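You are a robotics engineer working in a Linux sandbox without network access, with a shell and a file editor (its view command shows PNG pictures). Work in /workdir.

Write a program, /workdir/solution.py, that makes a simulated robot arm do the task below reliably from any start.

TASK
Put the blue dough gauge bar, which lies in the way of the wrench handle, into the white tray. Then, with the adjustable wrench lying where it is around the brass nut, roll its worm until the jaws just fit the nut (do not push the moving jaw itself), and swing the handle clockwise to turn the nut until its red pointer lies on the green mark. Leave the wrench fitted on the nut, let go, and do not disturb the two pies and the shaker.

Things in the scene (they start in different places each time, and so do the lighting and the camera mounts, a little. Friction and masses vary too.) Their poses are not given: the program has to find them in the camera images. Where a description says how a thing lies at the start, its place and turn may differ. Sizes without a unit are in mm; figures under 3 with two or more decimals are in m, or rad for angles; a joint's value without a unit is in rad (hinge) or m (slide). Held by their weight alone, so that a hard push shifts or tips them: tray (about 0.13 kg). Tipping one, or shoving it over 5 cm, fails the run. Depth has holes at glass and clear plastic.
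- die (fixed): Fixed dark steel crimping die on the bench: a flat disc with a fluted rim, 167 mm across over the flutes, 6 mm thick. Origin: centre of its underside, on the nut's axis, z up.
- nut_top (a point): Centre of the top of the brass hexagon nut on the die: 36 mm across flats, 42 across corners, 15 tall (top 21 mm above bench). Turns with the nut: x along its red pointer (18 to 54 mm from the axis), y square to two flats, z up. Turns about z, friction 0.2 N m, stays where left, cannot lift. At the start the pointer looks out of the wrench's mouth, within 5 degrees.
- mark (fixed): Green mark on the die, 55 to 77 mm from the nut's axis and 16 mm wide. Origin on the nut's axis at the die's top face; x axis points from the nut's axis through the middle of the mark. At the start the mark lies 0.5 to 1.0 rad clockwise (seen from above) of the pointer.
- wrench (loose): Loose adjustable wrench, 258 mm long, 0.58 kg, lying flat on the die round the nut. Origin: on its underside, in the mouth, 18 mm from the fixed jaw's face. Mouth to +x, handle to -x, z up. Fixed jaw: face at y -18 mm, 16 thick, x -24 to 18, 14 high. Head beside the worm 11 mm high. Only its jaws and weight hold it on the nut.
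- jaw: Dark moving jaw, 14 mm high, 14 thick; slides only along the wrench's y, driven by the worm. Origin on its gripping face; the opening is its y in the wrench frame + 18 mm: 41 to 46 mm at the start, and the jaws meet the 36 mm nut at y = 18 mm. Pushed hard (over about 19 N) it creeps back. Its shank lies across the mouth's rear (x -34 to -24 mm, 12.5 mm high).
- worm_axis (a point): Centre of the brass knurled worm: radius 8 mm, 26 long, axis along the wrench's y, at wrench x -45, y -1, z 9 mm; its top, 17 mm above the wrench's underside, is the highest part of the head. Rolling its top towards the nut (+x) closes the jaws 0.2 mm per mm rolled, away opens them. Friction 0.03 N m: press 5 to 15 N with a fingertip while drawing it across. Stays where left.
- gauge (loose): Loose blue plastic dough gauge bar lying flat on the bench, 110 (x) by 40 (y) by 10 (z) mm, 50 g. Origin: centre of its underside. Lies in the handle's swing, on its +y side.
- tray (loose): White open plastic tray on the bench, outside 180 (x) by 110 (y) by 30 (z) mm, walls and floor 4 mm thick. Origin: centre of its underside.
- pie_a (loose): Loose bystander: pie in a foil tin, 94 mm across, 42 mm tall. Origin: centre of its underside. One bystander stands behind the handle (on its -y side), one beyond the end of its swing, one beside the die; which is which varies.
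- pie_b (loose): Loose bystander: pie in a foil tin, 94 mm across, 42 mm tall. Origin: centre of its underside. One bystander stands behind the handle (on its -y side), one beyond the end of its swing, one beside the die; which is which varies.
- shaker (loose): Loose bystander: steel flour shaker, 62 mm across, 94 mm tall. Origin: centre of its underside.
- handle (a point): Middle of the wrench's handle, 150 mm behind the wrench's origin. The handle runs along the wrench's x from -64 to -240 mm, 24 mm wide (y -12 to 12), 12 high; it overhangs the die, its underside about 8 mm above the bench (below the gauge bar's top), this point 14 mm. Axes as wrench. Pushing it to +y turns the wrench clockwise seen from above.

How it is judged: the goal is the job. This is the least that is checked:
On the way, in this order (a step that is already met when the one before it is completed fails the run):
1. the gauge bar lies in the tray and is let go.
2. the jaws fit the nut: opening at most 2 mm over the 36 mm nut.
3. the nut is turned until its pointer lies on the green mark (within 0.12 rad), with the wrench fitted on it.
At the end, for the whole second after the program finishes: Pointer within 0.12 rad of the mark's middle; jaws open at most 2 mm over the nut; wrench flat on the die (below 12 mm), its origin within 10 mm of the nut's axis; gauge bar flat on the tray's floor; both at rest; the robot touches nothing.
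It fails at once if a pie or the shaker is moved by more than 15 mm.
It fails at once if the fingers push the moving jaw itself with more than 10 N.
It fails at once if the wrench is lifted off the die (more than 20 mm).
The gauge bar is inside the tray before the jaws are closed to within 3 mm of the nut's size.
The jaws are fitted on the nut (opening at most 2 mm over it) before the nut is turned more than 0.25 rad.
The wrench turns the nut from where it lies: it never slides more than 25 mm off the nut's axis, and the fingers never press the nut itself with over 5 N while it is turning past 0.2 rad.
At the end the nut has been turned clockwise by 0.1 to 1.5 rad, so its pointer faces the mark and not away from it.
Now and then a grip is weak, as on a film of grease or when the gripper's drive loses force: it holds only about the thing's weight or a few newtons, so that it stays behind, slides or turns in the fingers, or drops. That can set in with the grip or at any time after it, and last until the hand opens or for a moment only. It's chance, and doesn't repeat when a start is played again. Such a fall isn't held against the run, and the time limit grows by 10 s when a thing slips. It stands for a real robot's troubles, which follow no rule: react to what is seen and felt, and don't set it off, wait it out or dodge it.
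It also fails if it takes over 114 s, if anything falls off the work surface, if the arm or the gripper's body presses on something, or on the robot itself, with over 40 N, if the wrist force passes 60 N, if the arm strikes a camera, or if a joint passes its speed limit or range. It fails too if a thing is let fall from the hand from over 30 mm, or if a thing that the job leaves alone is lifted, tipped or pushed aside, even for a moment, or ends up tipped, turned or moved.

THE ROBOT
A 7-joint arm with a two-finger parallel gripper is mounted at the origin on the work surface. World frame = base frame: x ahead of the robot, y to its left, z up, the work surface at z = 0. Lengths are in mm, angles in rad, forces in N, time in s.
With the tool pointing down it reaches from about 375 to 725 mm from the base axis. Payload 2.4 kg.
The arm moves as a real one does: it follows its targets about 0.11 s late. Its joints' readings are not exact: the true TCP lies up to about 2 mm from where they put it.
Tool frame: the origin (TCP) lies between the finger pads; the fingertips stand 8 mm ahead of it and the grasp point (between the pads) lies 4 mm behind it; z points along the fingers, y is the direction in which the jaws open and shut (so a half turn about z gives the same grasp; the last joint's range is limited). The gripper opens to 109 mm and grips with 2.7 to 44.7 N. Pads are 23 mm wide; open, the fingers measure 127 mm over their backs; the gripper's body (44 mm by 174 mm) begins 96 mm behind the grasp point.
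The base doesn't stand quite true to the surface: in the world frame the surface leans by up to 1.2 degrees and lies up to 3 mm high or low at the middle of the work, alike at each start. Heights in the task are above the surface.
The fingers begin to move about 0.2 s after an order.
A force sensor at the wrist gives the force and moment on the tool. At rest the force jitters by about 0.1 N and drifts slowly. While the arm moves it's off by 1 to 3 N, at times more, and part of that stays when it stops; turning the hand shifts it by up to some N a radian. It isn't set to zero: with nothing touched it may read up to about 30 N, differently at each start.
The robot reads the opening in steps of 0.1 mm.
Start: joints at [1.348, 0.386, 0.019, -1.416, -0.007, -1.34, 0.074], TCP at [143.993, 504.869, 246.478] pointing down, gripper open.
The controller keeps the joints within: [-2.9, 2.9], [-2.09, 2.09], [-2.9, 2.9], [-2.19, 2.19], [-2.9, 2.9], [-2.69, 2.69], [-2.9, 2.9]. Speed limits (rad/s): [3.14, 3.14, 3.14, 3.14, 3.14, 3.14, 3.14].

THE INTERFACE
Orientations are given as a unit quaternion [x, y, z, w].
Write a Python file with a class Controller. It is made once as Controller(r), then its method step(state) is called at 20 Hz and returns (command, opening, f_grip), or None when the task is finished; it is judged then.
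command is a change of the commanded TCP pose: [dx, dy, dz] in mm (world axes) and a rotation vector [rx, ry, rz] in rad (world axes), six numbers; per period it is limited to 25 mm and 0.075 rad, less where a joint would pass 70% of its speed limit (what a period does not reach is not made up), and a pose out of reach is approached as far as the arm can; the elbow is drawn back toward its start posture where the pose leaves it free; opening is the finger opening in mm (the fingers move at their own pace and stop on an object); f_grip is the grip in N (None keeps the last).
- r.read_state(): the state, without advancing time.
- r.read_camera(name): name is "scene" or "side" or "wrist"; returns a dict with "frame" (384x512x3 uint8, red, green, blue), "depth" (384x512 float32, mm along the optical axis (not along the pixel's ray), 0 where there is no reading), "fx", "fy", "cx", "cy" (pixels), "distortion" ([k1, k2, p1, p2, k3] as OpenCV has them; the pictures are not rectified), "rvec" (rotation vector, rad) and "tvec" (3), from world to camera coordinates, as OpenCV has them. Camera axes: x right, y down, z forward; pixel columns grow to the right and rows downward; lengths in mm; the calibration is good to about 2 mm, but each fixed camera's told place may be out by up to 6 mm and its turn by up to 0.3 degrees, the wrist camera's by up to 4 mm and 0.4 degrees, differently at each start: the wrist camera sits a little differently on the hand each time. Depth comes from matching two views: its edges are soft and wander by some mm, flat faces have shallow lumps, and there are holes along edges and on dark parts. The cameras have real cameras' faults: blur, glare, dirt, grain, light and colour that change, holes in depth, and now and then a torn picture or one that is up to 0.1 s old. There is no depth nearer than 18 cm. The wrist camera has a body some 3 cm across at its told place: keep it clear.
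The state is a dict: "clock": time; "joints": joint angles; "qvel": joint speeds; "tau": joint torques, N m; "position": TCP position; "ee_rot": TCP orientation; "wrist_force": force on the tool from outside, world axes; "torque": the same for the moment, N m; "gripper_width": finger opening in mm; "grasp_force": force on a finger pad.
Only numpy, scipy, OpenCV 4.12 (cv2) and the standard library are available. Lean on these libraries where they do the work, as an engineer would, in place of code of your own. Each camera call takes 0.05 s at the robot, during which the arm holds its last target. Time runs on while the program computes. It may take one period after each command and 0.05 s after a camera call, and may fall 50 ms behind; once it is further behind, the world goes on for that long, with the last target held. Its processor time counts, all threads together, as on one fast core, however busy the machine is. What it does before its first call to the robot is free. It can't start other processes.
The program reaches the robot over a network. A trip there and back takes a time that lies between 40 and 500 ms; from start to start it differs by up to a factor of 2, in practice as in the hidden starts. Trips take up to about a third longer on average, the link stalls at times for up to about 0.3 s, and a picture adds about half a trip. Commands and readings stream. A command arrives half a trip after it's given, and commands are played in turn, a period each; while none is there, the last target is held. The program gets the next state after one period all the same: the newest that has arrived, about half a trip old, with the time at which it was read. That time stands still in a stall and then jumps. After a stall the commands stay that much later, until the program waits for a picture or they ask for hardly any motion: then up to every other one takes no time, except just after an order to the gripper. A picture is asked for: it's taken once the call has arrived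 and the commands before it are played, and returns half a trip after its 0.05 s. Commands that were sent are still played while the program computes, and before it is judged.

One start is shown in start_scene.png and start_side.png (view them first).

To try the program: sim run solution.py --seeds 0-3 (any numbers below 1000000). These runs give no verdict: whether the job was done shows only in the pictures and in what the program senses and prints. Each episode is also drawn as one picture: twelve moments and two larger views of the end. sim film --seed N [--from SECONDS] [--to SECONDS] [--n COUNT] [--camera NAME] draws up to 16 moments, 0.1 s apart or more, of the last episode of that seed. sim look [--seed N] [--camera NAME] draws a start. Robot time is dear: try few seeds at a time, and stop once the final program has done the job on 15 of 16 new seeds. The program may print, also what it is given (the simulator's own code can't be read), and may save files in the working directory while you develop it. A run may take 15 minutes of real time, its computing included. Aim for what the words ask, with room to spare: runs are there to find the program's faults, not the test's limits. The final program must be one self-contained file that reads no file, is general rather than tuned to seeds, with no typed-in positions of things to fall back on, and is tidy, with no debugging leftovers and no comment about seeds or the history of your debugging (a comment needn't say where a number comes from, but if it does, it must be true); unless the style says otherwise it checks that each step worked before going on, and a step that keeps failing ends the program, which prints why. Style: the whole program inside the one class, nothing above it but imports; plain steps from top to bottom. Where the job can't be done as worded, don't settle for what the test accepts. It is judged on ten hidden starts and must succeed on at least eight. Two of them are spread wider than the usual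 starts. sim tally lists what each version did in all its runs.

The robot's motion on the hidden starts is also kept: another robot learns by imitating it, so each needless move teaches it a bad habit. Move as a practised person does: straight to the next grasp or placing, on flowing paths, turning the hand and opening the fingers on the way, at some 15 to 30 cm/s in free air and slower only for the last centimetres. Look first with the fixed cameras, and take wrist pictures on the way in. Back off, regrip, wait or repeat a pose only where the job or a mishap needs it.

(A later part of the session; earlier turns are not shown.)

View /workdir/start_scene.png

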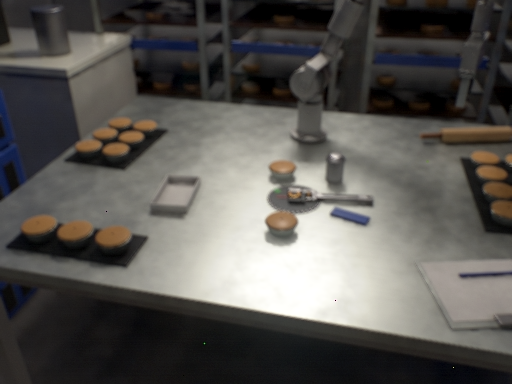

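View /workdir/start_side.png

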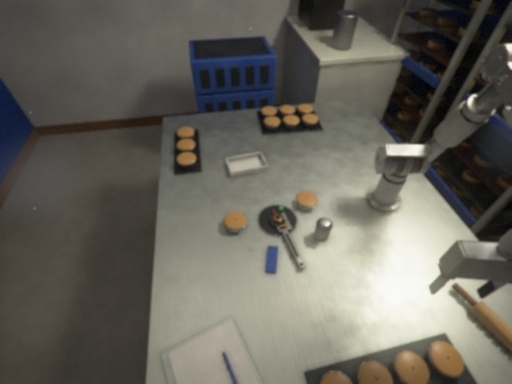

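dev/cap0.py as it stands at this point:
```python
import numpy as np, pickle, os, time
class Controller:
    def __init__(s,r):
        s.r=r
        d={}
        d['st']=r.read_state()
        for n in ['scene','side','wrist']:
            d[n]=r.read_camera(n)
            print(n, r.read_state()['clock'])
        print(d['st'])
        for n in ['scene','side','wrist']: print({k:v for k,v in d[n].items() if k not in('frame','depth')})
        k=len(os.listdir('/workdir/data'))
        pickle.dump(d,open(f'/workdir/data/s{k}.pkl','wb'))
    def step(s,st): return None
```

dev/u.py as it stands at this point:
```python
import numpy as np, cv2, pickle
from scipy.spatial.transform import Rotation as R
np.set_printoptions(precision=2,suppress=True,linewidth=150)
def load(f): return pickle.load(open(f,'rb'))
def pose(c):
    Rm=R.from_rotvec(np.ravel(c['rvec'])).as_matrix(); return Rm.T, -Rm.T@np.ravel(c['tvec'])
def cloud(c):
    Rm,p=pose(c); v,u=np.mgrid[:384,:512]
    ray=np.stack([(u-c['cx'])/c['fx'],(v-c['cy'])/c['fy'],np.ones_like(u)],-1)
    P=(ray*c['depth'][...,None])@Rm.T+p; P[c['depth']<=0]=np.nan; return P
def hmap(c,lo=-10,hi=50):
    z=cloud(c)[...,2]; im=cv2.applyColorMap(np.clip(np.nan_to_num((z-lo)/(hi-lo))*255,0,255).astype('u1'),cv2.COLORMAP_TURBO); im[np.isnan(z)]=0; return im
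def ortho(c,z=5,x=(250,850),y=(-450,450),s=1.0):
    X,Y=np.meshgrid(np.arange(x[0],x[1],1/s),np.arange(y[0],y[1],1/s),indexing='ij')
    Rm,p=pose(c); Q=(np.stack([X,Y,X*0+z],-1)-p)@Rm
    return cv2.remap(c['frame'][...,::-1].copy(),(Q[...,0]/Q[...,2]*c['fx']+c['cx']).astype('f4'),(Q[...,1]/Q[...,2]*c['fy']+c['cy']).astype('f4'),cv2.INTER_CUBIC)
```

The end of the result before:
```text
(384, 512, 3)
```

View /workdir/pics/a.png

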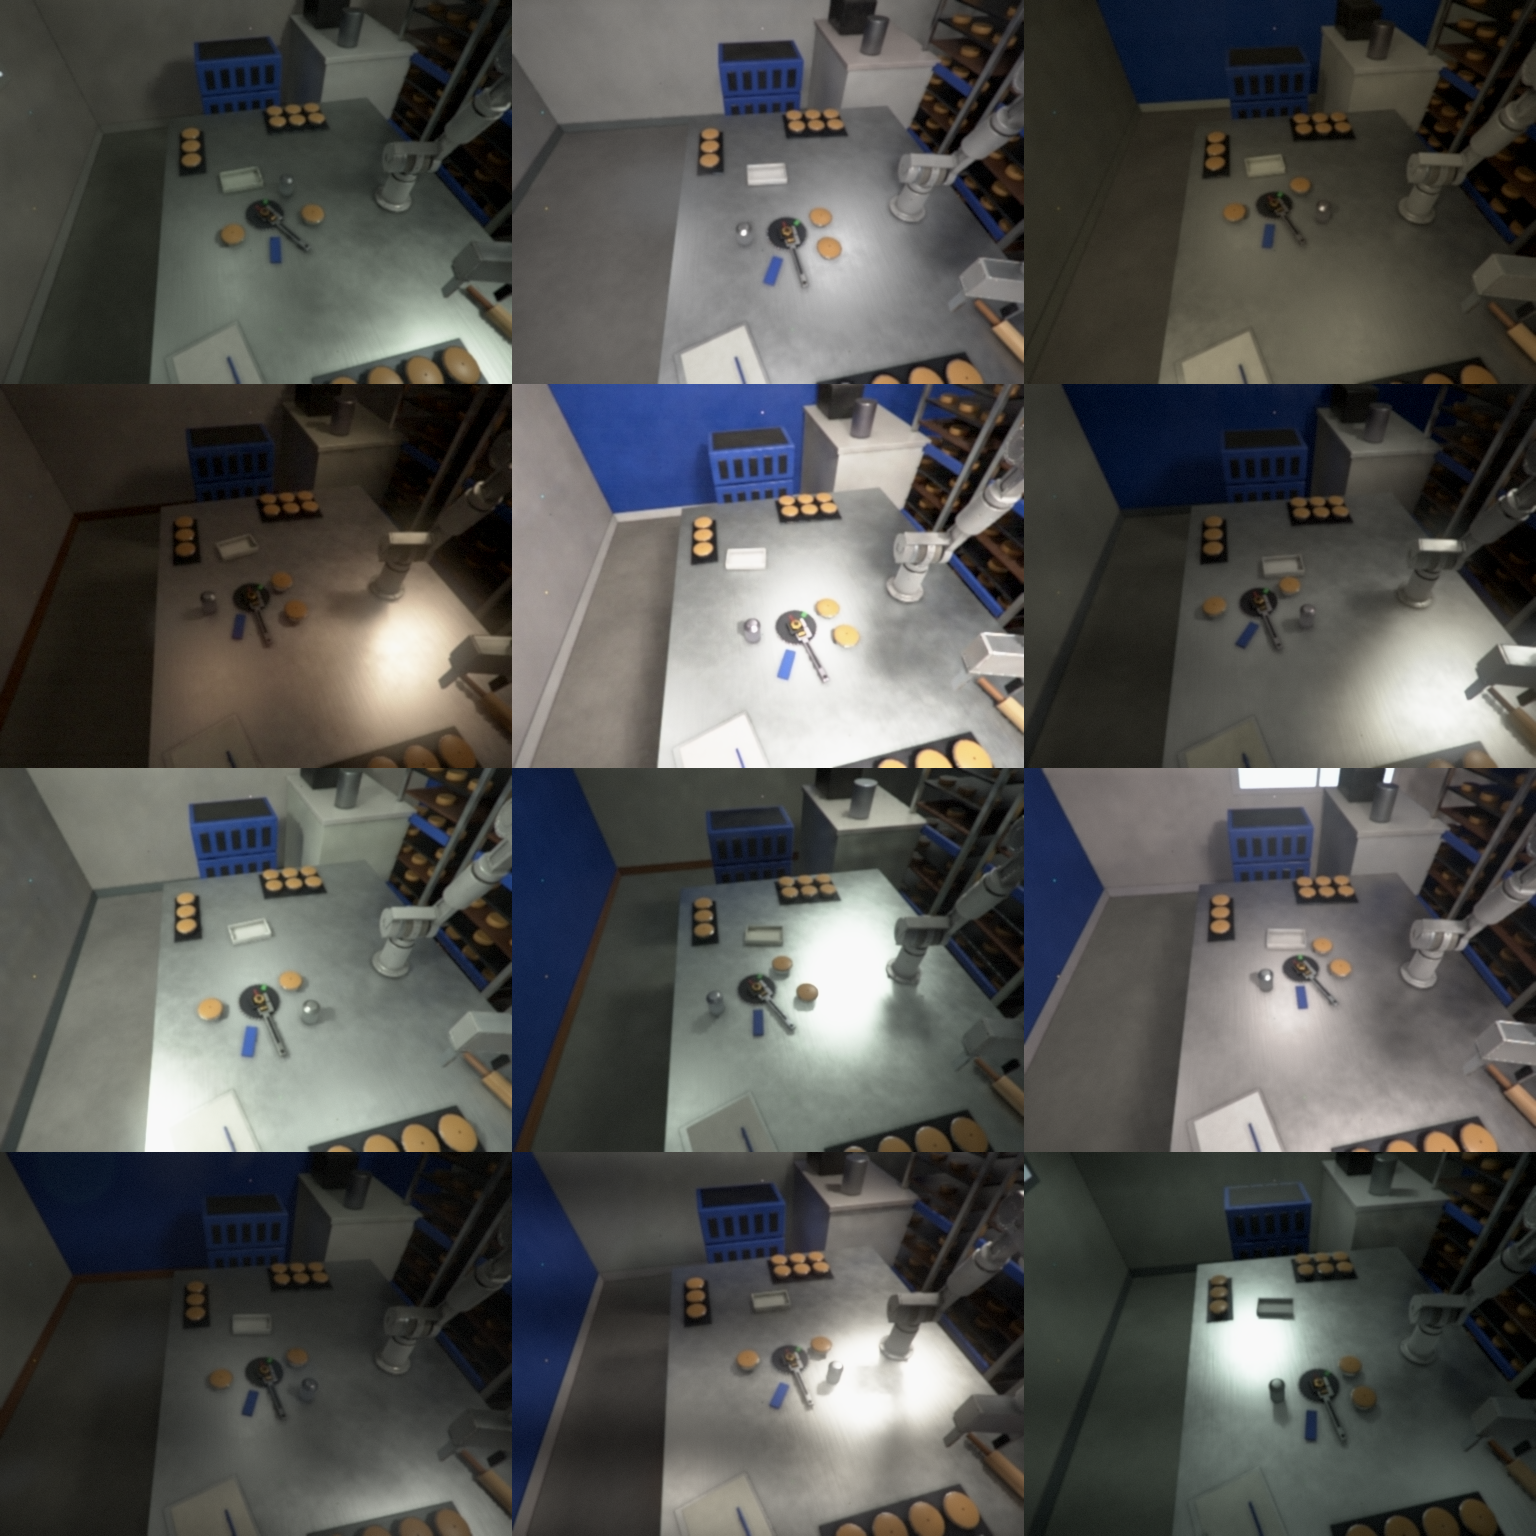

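```bash
cd /workdir; sed -i '/print(d\[.st.\])/d;/for n in .*: print/d' dev/cap0.py; time sim run dev/cap0.py --seeds 1-12 | grep -E "seed|wrist [0-9]"; cd dev; python3 -c "
from u import *
L=[];W=[]
for i in range(13):
    d=load(f'../data/s{i}.pkl')
    Rt=R.from_quat(d['st']['ee_rot']).as_matrix(); Rc,p=pose(d['wrist'])
    out=[]
    for n in ['side','scene','wrist']:
        P=cloud(d[n]).reshape(-1,3); P=P[np.isfinite(P[:,2])]
        P=P[(abs(P[:,2])<30)&(P[:,0]>(250 if n!='wrist' else -500))&(P[:,0]<850)&(abs(P[:,1])<(400 if n!='wrist' else 900))]
        A=np.c_[P[:,0]-550,P[:,1],np.ones(len(P))]; m=np.ones(len(P),bool)
        for k in range(8):
            c=np.linalg.lstsq(A[m],P[m,2],rcond=None)[0]; r=P[:,2]-A@c; s=1.48*np.median(abs(r)); m=abs(r)<2*s
        out+=[c[0]*1000,c[1]*1000,c[2],s]
    print(i,Rt.T@(p-d['st']['position']),np.degrees(R.from_matrix(Rt.T@Rc).as_euler('xyz')),np.array(out),d['wrist']['fx'],d['wrist']['distortion'].any())
    W.append(d['wrist']['frame'][...,::-1])
cv2.imwrite('../pics/a.png',np.vstack([np.hstack(W[i:i+3]) for i in range(1,13,3)]))
"
```

View /workdir/pics/a.png

```text
seed 1: ran (2.42 s)
    wrist 0.975
seed 2: ran (3.23 s)
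    wrist 1.7167
seed 3: ran (2.44 s)
    wrist 0.9917
seed 4: ran (2.83 s)
    wrist 1.4
seed 5: ran (2.56 s)
    wrist 1.15
seed 6: ran (2.41 s)
    wrist 0.95
seed 7: ran (3.35 s)
    wrist 1.8583
seed 8: ran (2.53 s)
    wrist 1.1167
seed 9: ran (2.63 s)
    wrist 1.225
seed 10: ran (2.54 s)
    wrist 1.1083
seed 11: ran (2.76 s)
    wrist 1.325
seed 12: ran (2.4 s)
    wrist 0.9917
0 [  79.99   -5.81 -169.83] [-15.72   0.    90.05] [11.1  11.88 -3.05  3.03 13.15 11.12  9.85  4.03 10.91 10.01  1.72  1.03] 390.99733333333336 False
1 [  79.98   -5.81 -169.84] [-15.72   0.    90.05] [13.35  7.74  0.78  3.1  16.31 10.02 -4.06  4.2  14.55  8.4   3.08  1.02] 390.99733333333336 False
2 [  79.98   -5.8  -169.83] [-15.72   0.    90.05] [14.1  11.74 -5.95  3.11 13.67  8.84  4.1   4.32 14.66  8.24 -4.71  1.05] 390.99733333333336 False
3 [  79.98   -5.81 -169.84] [-15.72   0.    90.05] [16.99  3.04  1.67  2.91 18.23  6.25 -2.68  4.38 13.18  8.65  0.31  1.02] 390.99733333333336 False
4 [  79.98   -5.79 -169.84] [-15.72   0.    90.05] [21.41 10.61 -2.5   3.35 13.32 14.68  0.61  4.31 19.66  8.94  4.34  1.03] 390.99733333333336 False
5 [  79.98   -5.82 -169.83] [-15.72  -0.    90.05] [19.43  8.43  5.31  3.   18.39  6.82  0.86  4.44 13.94  8.49  5.58  1.  ] 390.99733333333336 False
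6 [  80.     -5.8  -169.84] [-15.72   0.    90.05] [19.59 12.93  0.11  3.08 13.48  8.77  0.55  4.05 17.13  9.65 -4.09  1.06] 390.99733333333336 False
7 [  79.98   -5.82 -169.83] [-15.72   0.    90.05] [14.68  6.61  0.88  3.13 19.85  4.75 -6.14  4.54 19.59  7.76  3.87  1.02] 390.99733333333336 False
8 [  79.99   -5.82 -169.85] [-15.71   0.    90.05] [16.73  9.12  0.18  3.19 13.66 11.07  4.26  4.17 16.74  5.39  2.45  1.03] 390.99733333333336 False
9 [  79.98   -5.79 -169.82] [-15.72   0.    90.05] [11.69 11.97 -5.47  3.08 14.5  13.31 -4.15  4.02 19.03 13.28  1.4   1.03] 390.99733333333336 False
10 [  79.98   -5.81 -169.85] [-15.72   0.    90.05] [14.76 13.09 -3.41  3.16 22.63 10.82  1.71  3.86 13.42 10.62 -0.85  1.03] 390.99733333333336 False
11 [  79.98   -5.81 -169.84] [-15.72   0.    90.05] [14.59  9.23  9.31  3.06 19.91  6.65 -7.33  4.11 13.39  9.77  2.3   1.01] 390.99733333333336 False
12 [  79.99   -5.8  -169.85] [-15.72   0.    90.05] [15.19 11.09  3.44  2.94 12.73  8.42  3.98  3.82 21.95  6.83  2.76  1.03] 390.99733333333336 False

real	0m9.560s
user	0m0.026s
sys	0m0.004s
```

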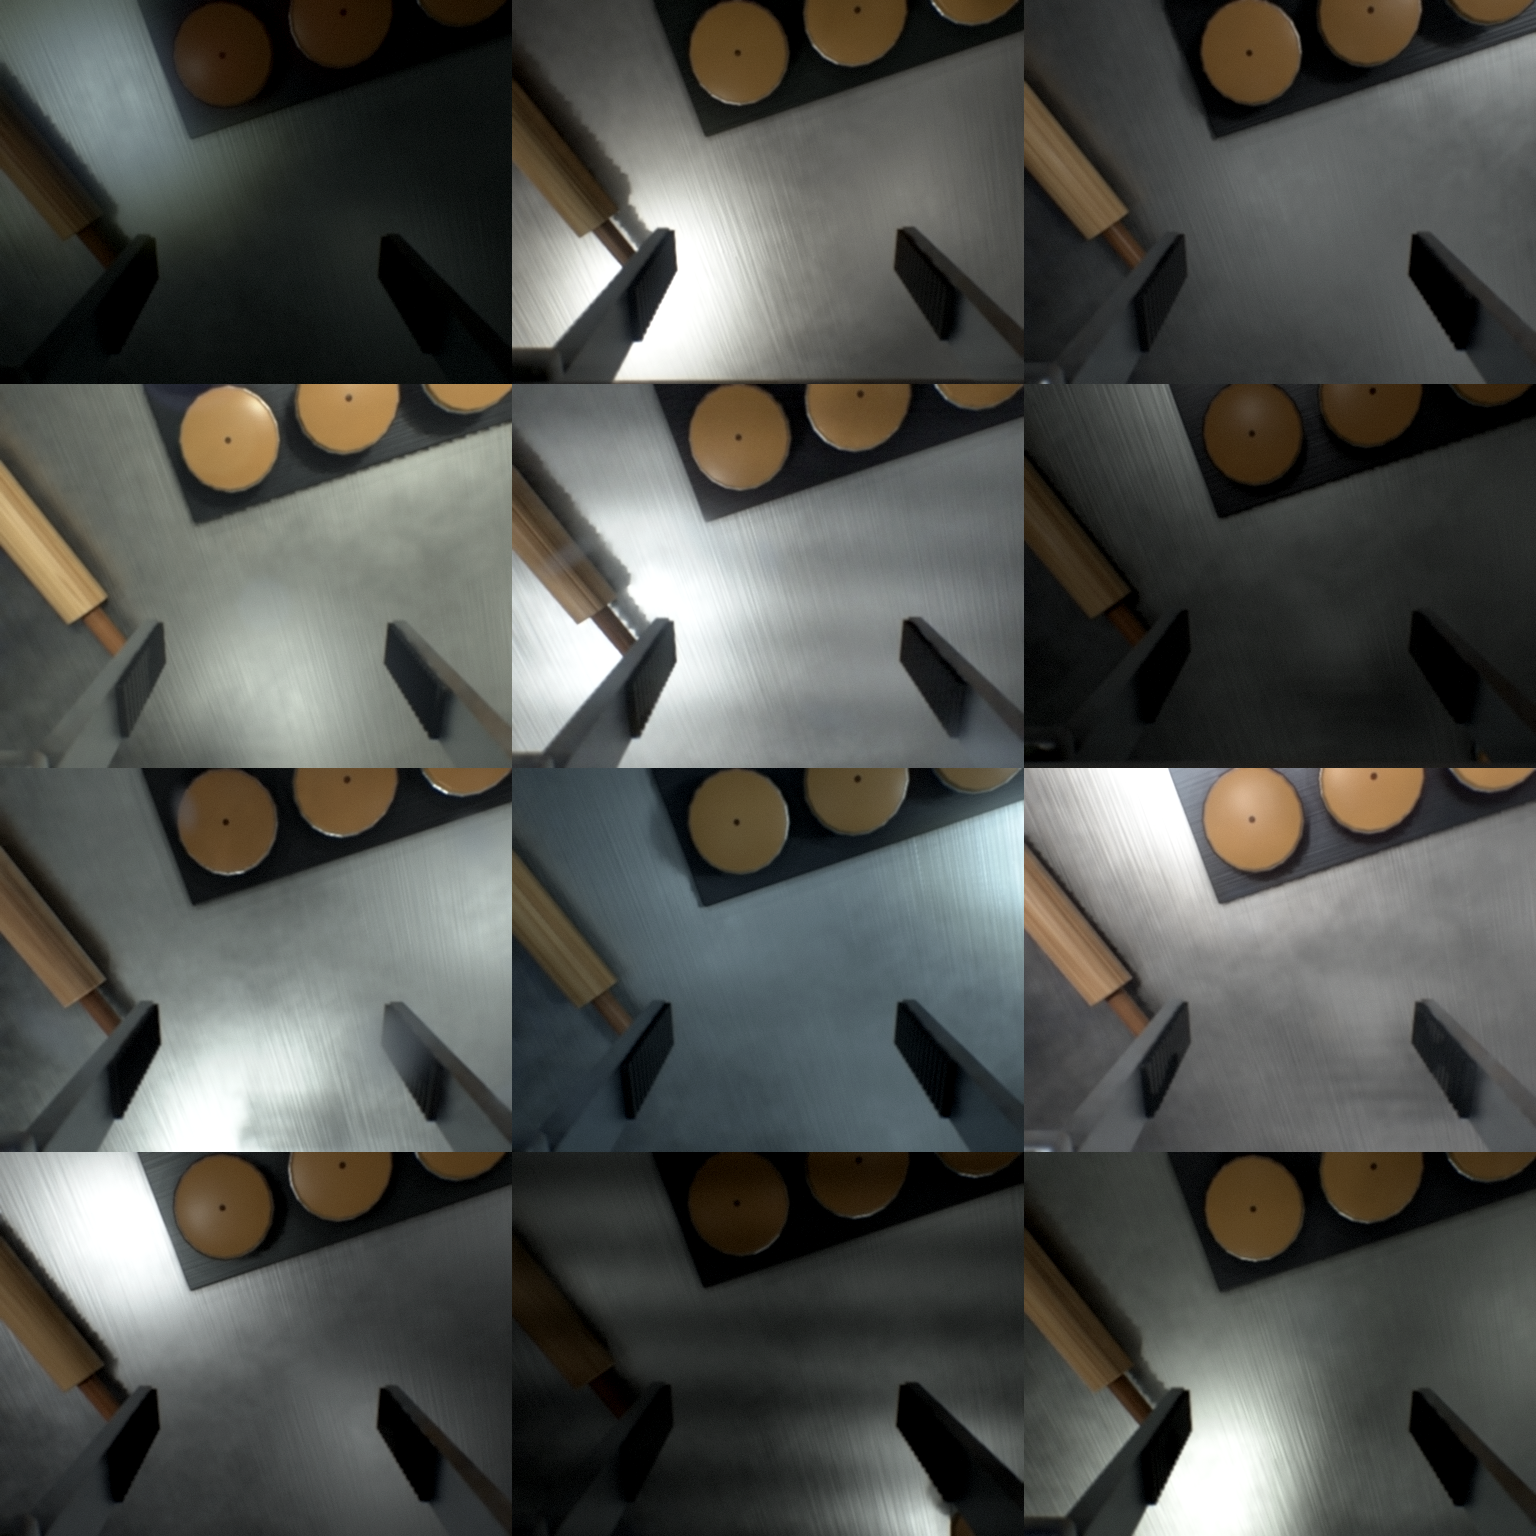

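```bash
cd /workdir/dev; cat > t1.py <<'E'
from u import *
def plane(P):
    P=P.reshape(-1,3); P=P[np.isfinite(P[:,2])]
    P=P[(abs(P[:,2])<30)&(P[:,0]>250)&(P[:,0]<850)&(abs(P[:,1])<400)]
    A=np.c_[P[:,:2],np.ones(len(P))]; m=np.ones(len(P),bool)
    for k in range(8):
        c=np.linalg.lstsq(A[m],P[m,2],rcond=None)[0]; r=P[:,2]-A@c; s=1.48*np.median(abs(r)); m=abs(r)<2*s
    return c
rows=[]
for i in range(13):
    d=load(f'../data/s{i}.pkl'); row=[]
    for n in ['side','scene']:
        P=cloud(d[n]); c=plane(P); h=P[...,2]-P[...,:2]@c[:2]-c[2]
        ok=np.isfinite(h)&(P[...,0]>250)&(P[...,0]<850)&(abs(P[...,1])<450)&(h<150)
        I=((P[ok][:,0]-250)/3).astype(int); J=((P[ok][:,1]+450)/3).astype(int)
        H=np.full((200,300),-10.); np.maximum.at(H,(I,J),h[ok]); H=cv2.dilate(H,np.ones((2,2)))
        row.append(cv2.applyColorMap(np.clip((H+10)/50*255,0,255).astype('u1'),cv2.COLORMAP_TURBO))
        if n=='side': row.append(ortho(d[n],s=1/3)[:200,:300])
    rows.append(np.hstack(row))
cv2.imwrite('../pics/a.png',np.hstack([np.vstack(rows[1:7]),np.vstack(rows[7:13])]))
f=[load(f'../data/s{i}.pkl')['wrist']['frame'][210:370,90:460,::-1] for i in (0,4,10)]
cv2.imwrite('../pics/b.png',cv2.resize(np.vstack(f),None,fx=3.5,fy=3.5,interpolation=cv2.INTER_CUBIC))
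E
python3 t1.py
```

View /workdir/pics/a.png

View /workdir/pics/b.png

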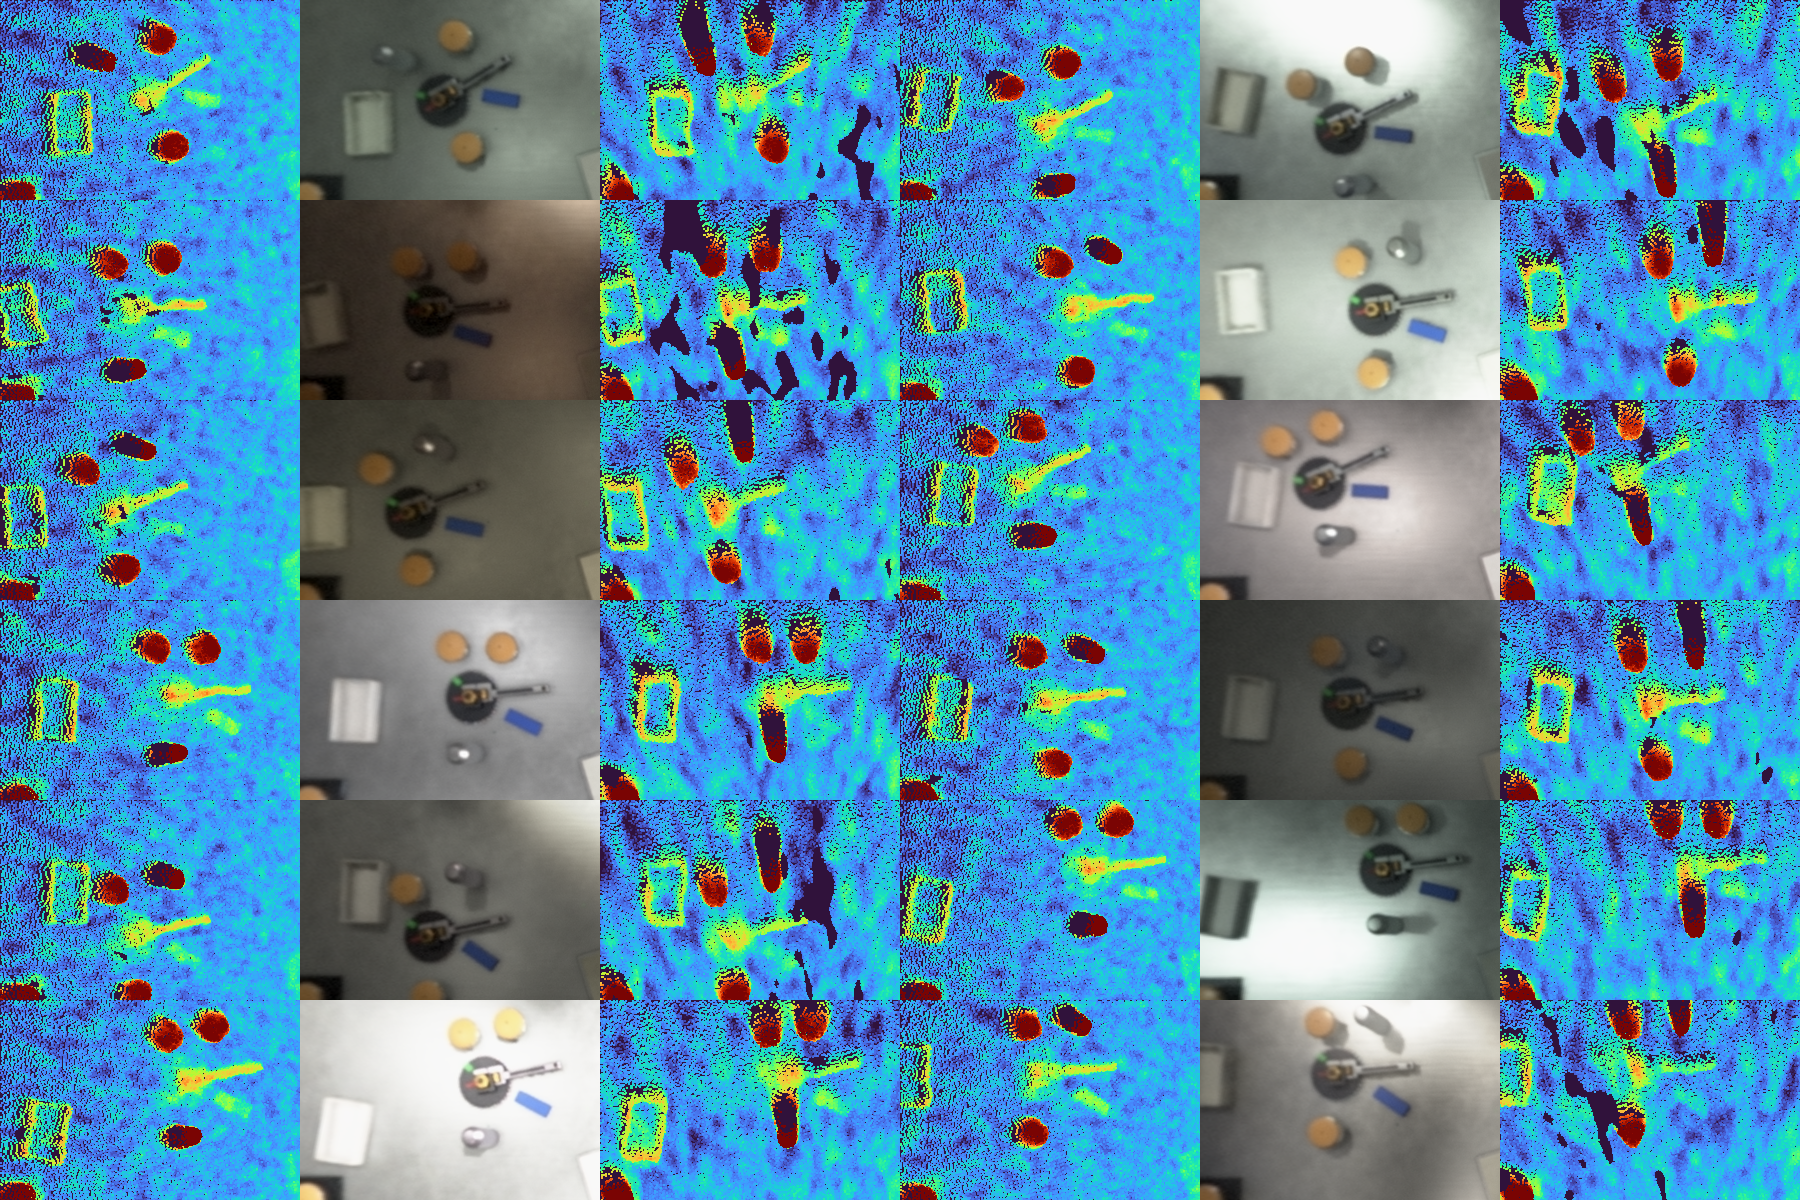

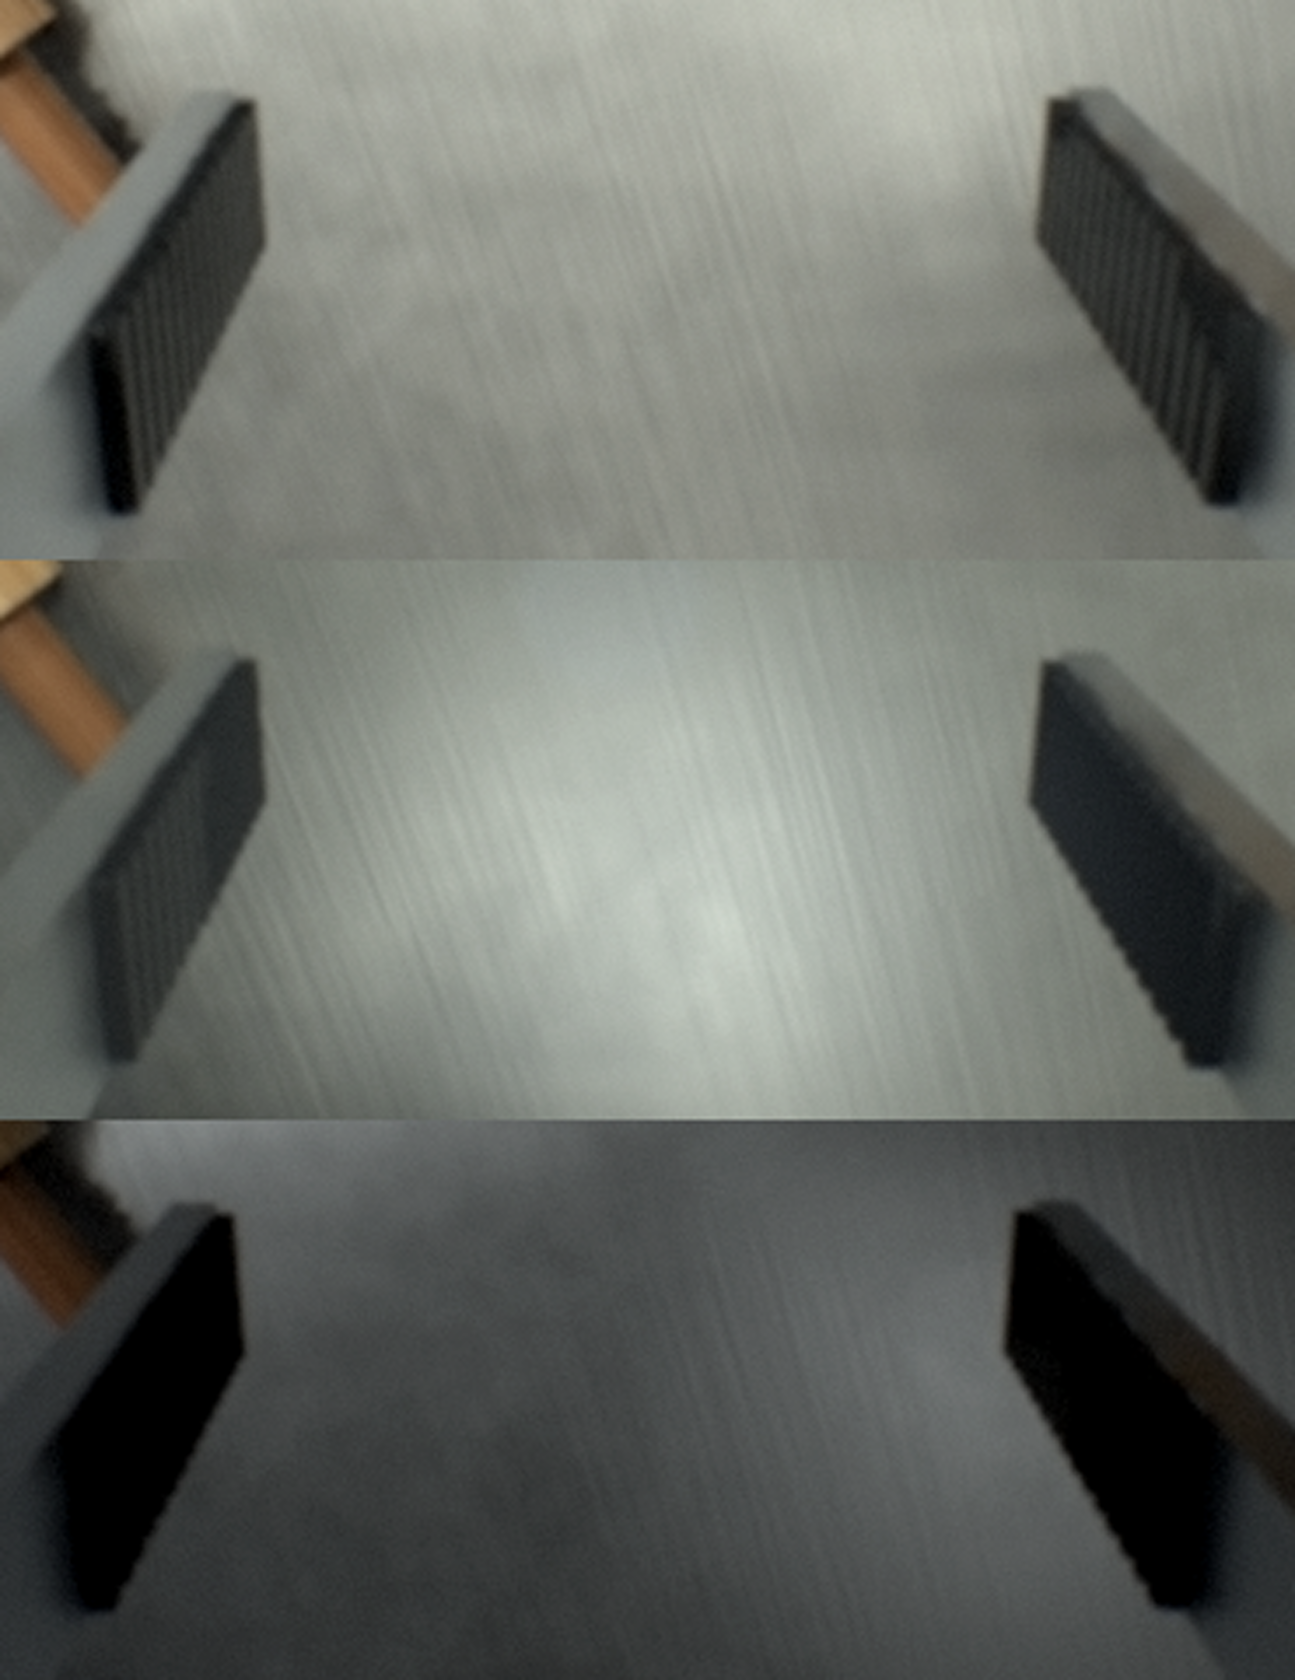

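```bash
cd /workdir/dev; cat > base.py <<'E'
import cv2
import numpy as np
from scipy import ndimage, optimize
from scipy.spatial.transform import Rotation


class Controller:
    DT = 0.05
    TIP = 8.0
    def __init__(self, r):
        cv2.setNumThreads(1)
        self.r = r
        self.state = r.read_state()
        self.pos = np.array(self.state["position"], float)
        self.rot = Rotation.from_quat(self.state["ee_rot"])
        self.yaw = self.yaw_of(self.rot)
        self.opening, self.grip = 109.0, 25.0
        self.mount = np.zeros(3)
        self.job = self.run()

    def step(self, state):
        self.state = state
        return next(self.job, None)

    @staticmethod
    def yaw_of(rot):
        x = rot.apply([1, 0, 0]); return np.arctan2(x[1], x[0])
    @staticmethod
    def wrap(a, period=2*np.pi): return (a+period/2) % period - period/2
    @staticmethod
    def unit(a): return np.array([np.cos(a), np.sin(a)])

    def send(self, pos, yaw):
        rot = Rotation.from_euler("xz", [np.pi, yaw])
        command = np.r_[pos - self.pos, (rot * self.rot.inv()).as_rotvec()]
        self.pos, self.rot, self.yaw = np.array(pos, float), rot, yaw
        return command, self.opening, self.grip
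    def hold(self, t):
        for _ in range(round(t/self.DT)): yield self.send(self.pos, self.yaw)
    def move(self, pos, yaw=None, speed=250):
        p0,y0=self.pos.copy(),self.yaw; yaw=y0 if yaw is None else yaw
        T=max(1.5*np.linalg.norm(pos-p0)/speed,1.5*abs(yaw-y0)/1.3,0.4); n=int(T/self.DT)+1
        for i in range(1,n+1):
            s=i/n; s=s*s*(3-2*s); yield self.send(p0+s*(pos-p0),y0+s*(yaw-y0))

    def view(self, shot):
        v = dict(shot)
        v["R"] = Rotation.from_rotvec(np.ravel(v["rvec"])).as_matrix().T
        v["eye"] = -v["R"] @ np.ravel(v["tvec"])
        return v
    def cloud(self, v):
        row, col = np.nonzero(v["depth"] > 0)
        ray = np.c_[(col - v["cx"]) / v["fx"], (row - v["cy"]) / v["fy"], np.ones(len(row))]
        return (ray * v["depth"][row, col, None]) @ v["R"].T + v["eye"]
    def project(self, v, p):
        q = (p - v["eye"]) @ v["R"]
        return q[..., :2] / q[..., 2:] * [v["fx"], v["fy"]] + [v["cx"], v["cy"]]
    def fit_plane(self, p):
        p = p[(abs(p[:, 2]) < 35)&(np.hypot(p[:,0],p[:,1])<800)&(p[:,0]>150)][::7]
        a = np.c_[p[:, :2], np.ones(len(p))]; keep = np.ones(len(p), bool)
        for _ in range(8):
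            c = np.linalg.lstsq(a[keep], p[keep, 2], rcond=None)[0]
            res = abs(p[:, 2] - a @ c); keep = res < 2.5 * np.median(res)
        return c
    def survey(self, v):
        p=self.cloud(v); pl=self.fit_plane(p); h=p[:,2]-p[:,:2]@pl[:2]-pl[2]
        cell=4.; o=np.array([100.,-700.]); shape=(200,350)
        xy=o+cell*np.stack(np.mgrid[:shape[0],:shape[1]],-1)
        ij=np.round((p[:,:2]-o)/cell).astype(int); ok=(ij>=0).all(1)&(ij<shape).all(1)&(h<130)&(h>-20)
        H=np.full(shape,-99,'f4'); np.maximum.at(H,tuple(ij[ok].T),h[ok])
        H=H[tuple(ndimage.distance_transform_edt(H==-99,return_distances=False,return_indices=True))]
        uv=self.project(v,np.dstack([xy,xy@pl[:2]+pl[2]+8])).astype('f4')
        C=np.log(cv2.remap(v['frame'],uv,None,cv2.INTER_LINEAR).astype('f4')+8)
        reach=(np.linalg.norm(xy,axis=2)<800)&(np.linalg.norm(xy,axis=2)>300)
        blue=C[...,2]-C[...,0]; blue-=np.median(blue[reach])
        k=cell*np.stack(np.mgrid[-30:31,-30:31],-1)
        def match(img,tmpl,angles,mask):
            best=(-9,)
            pad=cv2.copyMakeBorder(img,30,30,30,30,cv2.BORDER_REPLICATE)
            for a in angles:
                x,y=k@self.unit(a),k@self.unit(a+np.pi/2)
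                pos,neg=tmpl(x,y); t=(pos/pos.sum()-neg/neg.sum()).astype('f4')
                s=np.where(mask,cv2.matchTemplate(pad,t,cv2.TM_CCORR),-9); i=np.unravel_index(s.argmax(),shape)
                if s[i]>best[0]: best=(s[i],xy[i],a)
            return best
        box=lambda x,y,a,b:np.maximum(abs(x)-a,abs(y)-b)
        A=np.arange(0,np.pi,np.pi/24)
        g=match(blue,lambda x,y:(box(x,y,55,20)<0,abs(box(x,y,55,20)-10)<8),A,reach)
        t=match(np.clip(H,0,25),lambda x,y:(abs(box(x,y,88,53))<6,abs(abs(box(x,y,88,53))-24)<7),A,reach)
        d=match(-C.mean(2),lambda x,y:(abs(np.hypot(x,y)-68)<10,abs(np.hypot(x,y)-98)<10),[0],np.linalg.norm(xy-g[1],axis=2)<300)
        w=match(np.where(H<35,np.clip(H,0,20),0).astype('f4'),lambda x,y:(box(x,y,1e3,1e3)<0,box(x,y,1,1)<0),[0],reach)
        A=np.arange(-np.pi,np.pi,0.03); Hc=np.where((H<35)&(blue<0.25),np.clip(H,0,20),0)
        pts=d[1]+np.arange(90,235,4)[None,:,None]*self.unit(A).T[:,None]
        sc=ndimage.map_coordinates(ndimage.gaussian_filter(Hc,1.5),((pts-o)/cell).transpose(2,0,1),order=1).mean(1)
        return pl,g,t,d,(sc.max(),self.wrap(A[sc.argmax()]+np.pi))
E
python3 -c "
from u import *
from base import Controller as C
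import time
c=C.__new__(C)
for i in range(13):
  d=load(f'../data/s{i}.pkl')
  for n in ['side','scene']:
    t0=time.time();pl,g,t,dd,w=c.survey(c.view(d[n])); print(i,n[:4],np.hstack(g),np.hstack(t),np.hstack(dd)[:3],np.array(w),round(time.time()-t0,2))
"
cp base.py cap1.py; cat >> cap1.py <<'E'

    def run(self):
        import pickle,os
        D=[]
        def snap(n='wrist'):
            s=self.r.read_camera(n); D.append((s,self.r.read_state(),self.pos.copy(),self.yaw)); return s
        pl,g,t,d,w=self.survey(self.view(snap('side')))
        z=lambda xy,h:np.r_[xy,xy@pl[:2]+pl[2]+h]
        yield from self.move(z(g[1],110),g[2]); yield from self.hold(.2); snap()
        self.opening=0
        yield from self.move(z(d[1]-45*self.unit(w[1]),115),w[1]); yield from self.hold(.2); snap()
        yield from self.move(z(d[1]-45*self.unit(w[1]),60),w[1]); yield from self.hold(.2); snap()
        k=len([f for f in os.listdir('/workdir/data') if f[0]=='w'])
        pickle.dump(D,open(f'/workdir/data/w{k}.pkl','wb'))
        if k==0:
            yield from self.move(z(g[1],60)); yield from self.move(z(g[1],30)); yield from self.hold(1)
            f0=self.state['wrist_force']
            for i in range(200):
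                yield self.send(self.pos-[0,0,.15],self.yaw)
                f=self.state['wrist_force']-f0
                if i%2==0: print(self.state['clock'],np.round(self.pos,2),np.round(self.state['position'],2),np.round(f,1))
                if f[2]>15: break
            for i in range(30):
                yield self.send(self.pos,self.yaw); f=self.state['wrist_force']-f0
                if i%2==0: print(self.state['clock'],np.round(self.pos,2),np.round(self.state['position'],2),np.round(f,1))
E
cd ..; sim run dev/cap1.py --seeds 0-0
```

```text
0 side [  0.52 600.   124.     1.05] [  11.28  564.   -244.      0.  ] [  0.69 524.   -12.  ] [17.65 -1.45] 0.1
0 scen [  0.72 600.   124.     0.92] [  12.18  552.   -244.      0.  ] [  0.43 524.   -16.  ] [15.83 -1.45] 0.08
1 side [  0.61 544.   152.     1.44] [  11.88  616.   -240.      0.  ] [  0.57 548.   -20.  ] [15.21 -1.  ] 0.09
1 scen [  0.56 548.   152.     1.31] [  11.12  612.   -236.      0.  ] [  0.42 560.   -24.  ] [14.49 -0.97] 0.08
2 side [  0.48 652.    60.     1.31] [  10.75  596.   -400.      0.26] [  0.75 584.   -64.  ] [16.36 -1.45] 0.09
2 scen [  0.26 344.   588.     0.  ] [  10.58  580.   -392.      0.13] [  0.28 280.   636.  ] [10.67 -0.28] 0.09
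3 side [  0.55 628.    48.     1.31] [  10.46  600.   -380.      0.13] [   0.7  588.  -112. ] [15.67 -1.18] 0.09
3 scen [  0.72 632.    44.     1.31] [  11.97  596.   -376.      0.13] [   0.56  588.   -116.  ] [13.64  0.36] 0.09
4 side [  0.62 616.   220.     1.18] [  11.55  576.   -288.      0.  ] [  0.68 540.    68.  ] [15.78 -1.45] 0.09
4 scen [  0.71 616.   220.     1.05] [  13.95  568.   -280.      0.  ] [  0.35 536.    64.  ] [14.72 -1.42] 0.09
5 side [  0.53 716.    96.     0.92] [   9.52  528.   -252.      0.  ] [  0.71 656.   -48.  ] [16.11 -1.33] 0.09
5 scen [  0.3 356.  696.    0. ] [  10.93  524.   -256.      0.  ] [  0.46 652.   696.  ] [5.83 1.83] 0.09
6 side [  0.44 560.   252.     1.05] [  10.85  644.   -316.      3.01] [  0.44 496.   108.  ] [16.57 -1.36] 0.09
6 scen [  0.71 560.   244.     1.05] [  12.6   632.   -320.      3.01] [  0.47 492.   100.  ] [12.55 -1.3 ] 0.09
7 side [  0.42 652.   132.     1.57] [   9.32  548.   -348.      3.01] [  0.69 632.   -24.  ] [15.91 -1.12] 0.08
7 scen [  0.67 660.   140.     1.57] [  11.59  544.   -340.      3.01] [  0.45 640.   -20.  ] [12.82 -1.09] 0.08
8 side [  0.62 640.   232.     1.31] [  11.23  556.   -324.      0.13] [  0.7 576.   80. ] [16.88 -1.39] 0.08
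8 scen [  0.7  644.   236.     1.31] [  10.96  536.   -316.      0.13] [  0.5 576.   80. ] [15.13 -1.39] 0.08
9 side [  0.44 520.    56.     1.57] [  10.64  532.   -292.      3.01] [  0.65 496.   -96.  ] [16.56 -1.12] 0.08
9 scen [  0.7  516.    52.     1.57] [  11.25  516.   -292.      3.01] [   0.46  476.   -140.  ] [13.8   2.16] 0.08
10 side [  0.48 636.   132.     1.18] [  10.34  576.   -308.      3.01] [  0.6 560.   -8. ] [17.05 -1.39] 0.08
10 scen [  0.65 648.   132.     1.18] [  11.2   572.   -300.      3.01] [  0.61 568.    -8.  ] [13.2  -1.39] 0.08
11 side [  0.54 524.   272.     1.31] [  11.01  576.   -368.      3.01] [  0.79 460.   116.  ] [15.95 -1.42] 0.09
11 scen [  0.68 528.   264.     1.31] [  10.43  560.   -372.      3.01] [  0.23 464.   108.  ] [12.43 -1.36] 0.08
12 side [  0.46 556.   128.     0.92] [  10.13  472.   -428.      0.  ] [  0.44 472.   -32.  ] [15.48 -1.45] 0.09
12 scen [  0.68 552.   124.     0.92] [  11.43  464.   -424.      0.  ] [  0.46 472.   -36.  ] [12.36  0.03] 0.08
seed 0: ran (20.57 s, 0.1 s of it while the program computed)
  peaks (forces smoothed over 0.04 s; joint_speed as a share of its limit): {'wrist_N': 22.62, 'joint_speed': 0.35}
  printed:
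    12.7917 [600.   124.    28.83] [600.63 122.96  28.41] [-0.   0.3 -0.1]
    12.8917 [600.   124.    28.53] [600.73 123.    28.78] [-0.1 -0.  -0.1]
    12.9667 [600.   124.    28.23] [600.77 123.03  28.96] [-0.  -0.2  0.1]
    13.0667 [600.   124.    27.93] [600.8  123.03  29.1 ] [ 0.2  0.1 -0.1]
    13.1833 [600.   124.    27.63] [600.82 123.06  29.16] [-0.   0.2 -0.2]
    13.2833 [600.   124.    27.33] [600.86 123.06  29.13] [-0.1 -0.2 -0.1]
    13.3833 [600.   124.    27.03] [600.84 123.04  28.88] [ 0.1  0.1 -0.3]
    13.4667 [600.   124.    26.73] [600.83 123.05  28.62] [-0.1  0.3 -0.2]
    13.5833 [600.   124.    26.43] [600.82 123.05  28.26] [-0.1  0.2  0. ]
    13.6833 [600.   124.    26.13] [600.83 123.06  27.98] [ 0.1  0.2 -0.1]
    13.7833 [600.   124.    25.83] [600.84 123.04  27.68] [-0.1  0.2  0. ]
    13.8833 [600.   124.    25.53] [600.83 123.03  27.37] [-0.  -0.1 -0.4]
    13.9833 [600.   124.    25.23] [600.83 123.04  27.08] [-0.2  0.   0.2]
    14.0583 [600.   124.    24.93] [600.84 123.04  26.85] [-0.2  0.2  0. ]
    14.1583 [600.   124.    24.63] [600.84 123.06  26.56] [-0.   0.1 -0. ]
    14.25 [600.   124.    24.33] [600.84 123.04  26.27] [-0.2  0.1  0.1]
    14.35 [600.   124.    24.03] [600.83 123.07  25.97] [-0.2 -0.1  0.1]
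    14.475 [600.   124.    23.73] [600.85 123.05  25.61] [-0.1 -0.   0. ]
    14.5917 [600.   124.    23.43] [600.84 123.03  25.3 ] [-0.1  0.2 -0.3]
    14.6667 [600.   124.    23.13] [600.85 123.06  25.13] [-0.1 -0.2  0.1]
    14.7583 [600.   124.    22.83] [600.83 123.06  24.85] [-0.1 -0.  -0.2]
    14.8333 [600.   124.    22.53] [600.83 123.05  24.64] [-0.4 -0.  -0.2]
    14.9167 [600.   124.    22.23] [600.82 123.04  24.37] [ 0.  -0.2 -0.2]
    15.0833 [600.   124.    21.93] [600.85 123.05  23.89] [-0.3  0.3 -0. ]
    15.15 [600.   124.    21.63] [600.83 123.05  23.68] [-0.5  0.1 -0.2]
    15.25 [600.   124.    21.33] [600.83 123.03  23.36] [-0.1  0.1  0.1]
    15.3583 [600.   124.    21.03] [600.84 123.05  23.06] [-0.  -0.2 -0.1]
    15.4583 [600.   124.    20.73] [600.83 123.05  22.75] [0.1 0.1 0.2]
    15.575 [600.   124.    20.43] [600.83 123.05  22.4 ] [-0.2 -0.2  0.3]
    15.675 [600.   124.    20.13] [600.83 123.03  22.1 ] [ 0.2 -0.1  0.1]
    15.775 [600.   124.    19.83] [600.84 123.06  21.81] [-0.1  0.1 -0.3]
    15.8917 [600.   124.    19.53] [600.85 123.05  21.51] [ 0.  -0.1 -0.1]
    15.9917 [600.   124.    19.23] [600.88 123.06  21.25] [-0.3  0.   0. ]
    16.0917 [600.   124.    18.93] [600.89 123.05  20.98] [-0.1  0.   0.1]
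    16.1417 [600.   124.    18.63] [600.89 123.05  20.87] [-0.   0.2  0.4]
    16.2417 [600.   124.    18.33] [600.89 123.07  20.81] [-0.5  0.   2.4]
    16.3667 [600.   124.    18.03] [600.89 123.03  20.77] [-0.4  0.2  4.2]
    16.4667 [600.   124.    17.73] [600.88 123.07  20.75] [-0.7  0.3  5.8]
    16.5667 [600.   124.    17.43] [600.9  123.04  20.74] [-0.7  0.6  7. ]
    16.6833 [600.   124.    17.13] [600.89 123.06  20.7 ] [-1.5  0.5  8. ]
    16.775 [600.   124.    16.83] [600.89 123.04  20.7 ] [-1.7  0.4  9.3]
    16.875 [600.   124.    16.53] [600.89 123.04  20.67] [-2.   0.6 10.3]
    16.9833 [600.   124.    16.23] [600.89 123.04  20.66] [-2.2  0.5 11.8]
    17.0667 [600.   124.    15.93] [600.88 123.08  20.66] [-2.8  0.2 12.3]
    17.1667 [600.   124.    15.63] [600.9  123.05  20.65] [-3.2  0.2 13.7]
    17.2583 [600.   124.    15.33] [600.88 123.04  20.63] [-3.5  0.4 14.7]
    17.3583 [600.   124.    15.03] [600.9  123.07  20.63] [-4.1  0.2 15.6]
    17.4333 [600.   124.    15.03] [600.9  123.08  20.62] [-4.2  0.2 16.4]
    17.5333 [600.   124.    15.03] [600.89 123.07  20.59] [-4.5  0.3 17.3]
    17.625 [600.   124.    15.03] [600.89 123.04  20.58] [-4.9  0.2 18.6]
    17.7167 [600.   124.    15.03] [600.9  123.07  20.59] [-5.6  0.7 19.5]
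    17.8167 [600.   124.    15.03] [600.89 123.03  20.57] [-5.9  0.2 20.8]
    17.8583 [600.   124.    15.03] [600.9  123.07  20.55] [-5.8  0.5 20.9]
    17.9167 [600.   124.    15.03] [600.89 123.03  20.55] [-6.1  0.3 21.8]
    18.0167 [600.   124.    15.03] [600.89 123.07  20.56] [-6.4  0.3 21.5]
    18.1417 [600.   124.    15.03] [600.9  123.04  20.56] [-6.1  0.1 22. ]
    18.3333 [600.   124.    15.03] [600.9  123.08  20.55] [-6.   0.1 21.6]
    18.375 [600.   124.    15.03] [600.88 123.06  20.55] [-6.3  0.4 21.8]
    18.4917 [600.   124.    15.03] [600.91 123.07  20.55] [-6.1  0.3 21.7]
    18.6083 [600.   124.    15.03] [600.89 123.06  20.56] [-6.4 -0.  21.8]
    18.7083 [600.   124.    15.03] [600.89 123.07  20.55] [-6.1  0.4 21.8]
    18.8083 [600.   124.    15.03] [600.89 123.07  20.55] [-6.   0.2 21.9]
seed 0 drawn, picture: /workdir/pics/film_14_0.png
1 run
```

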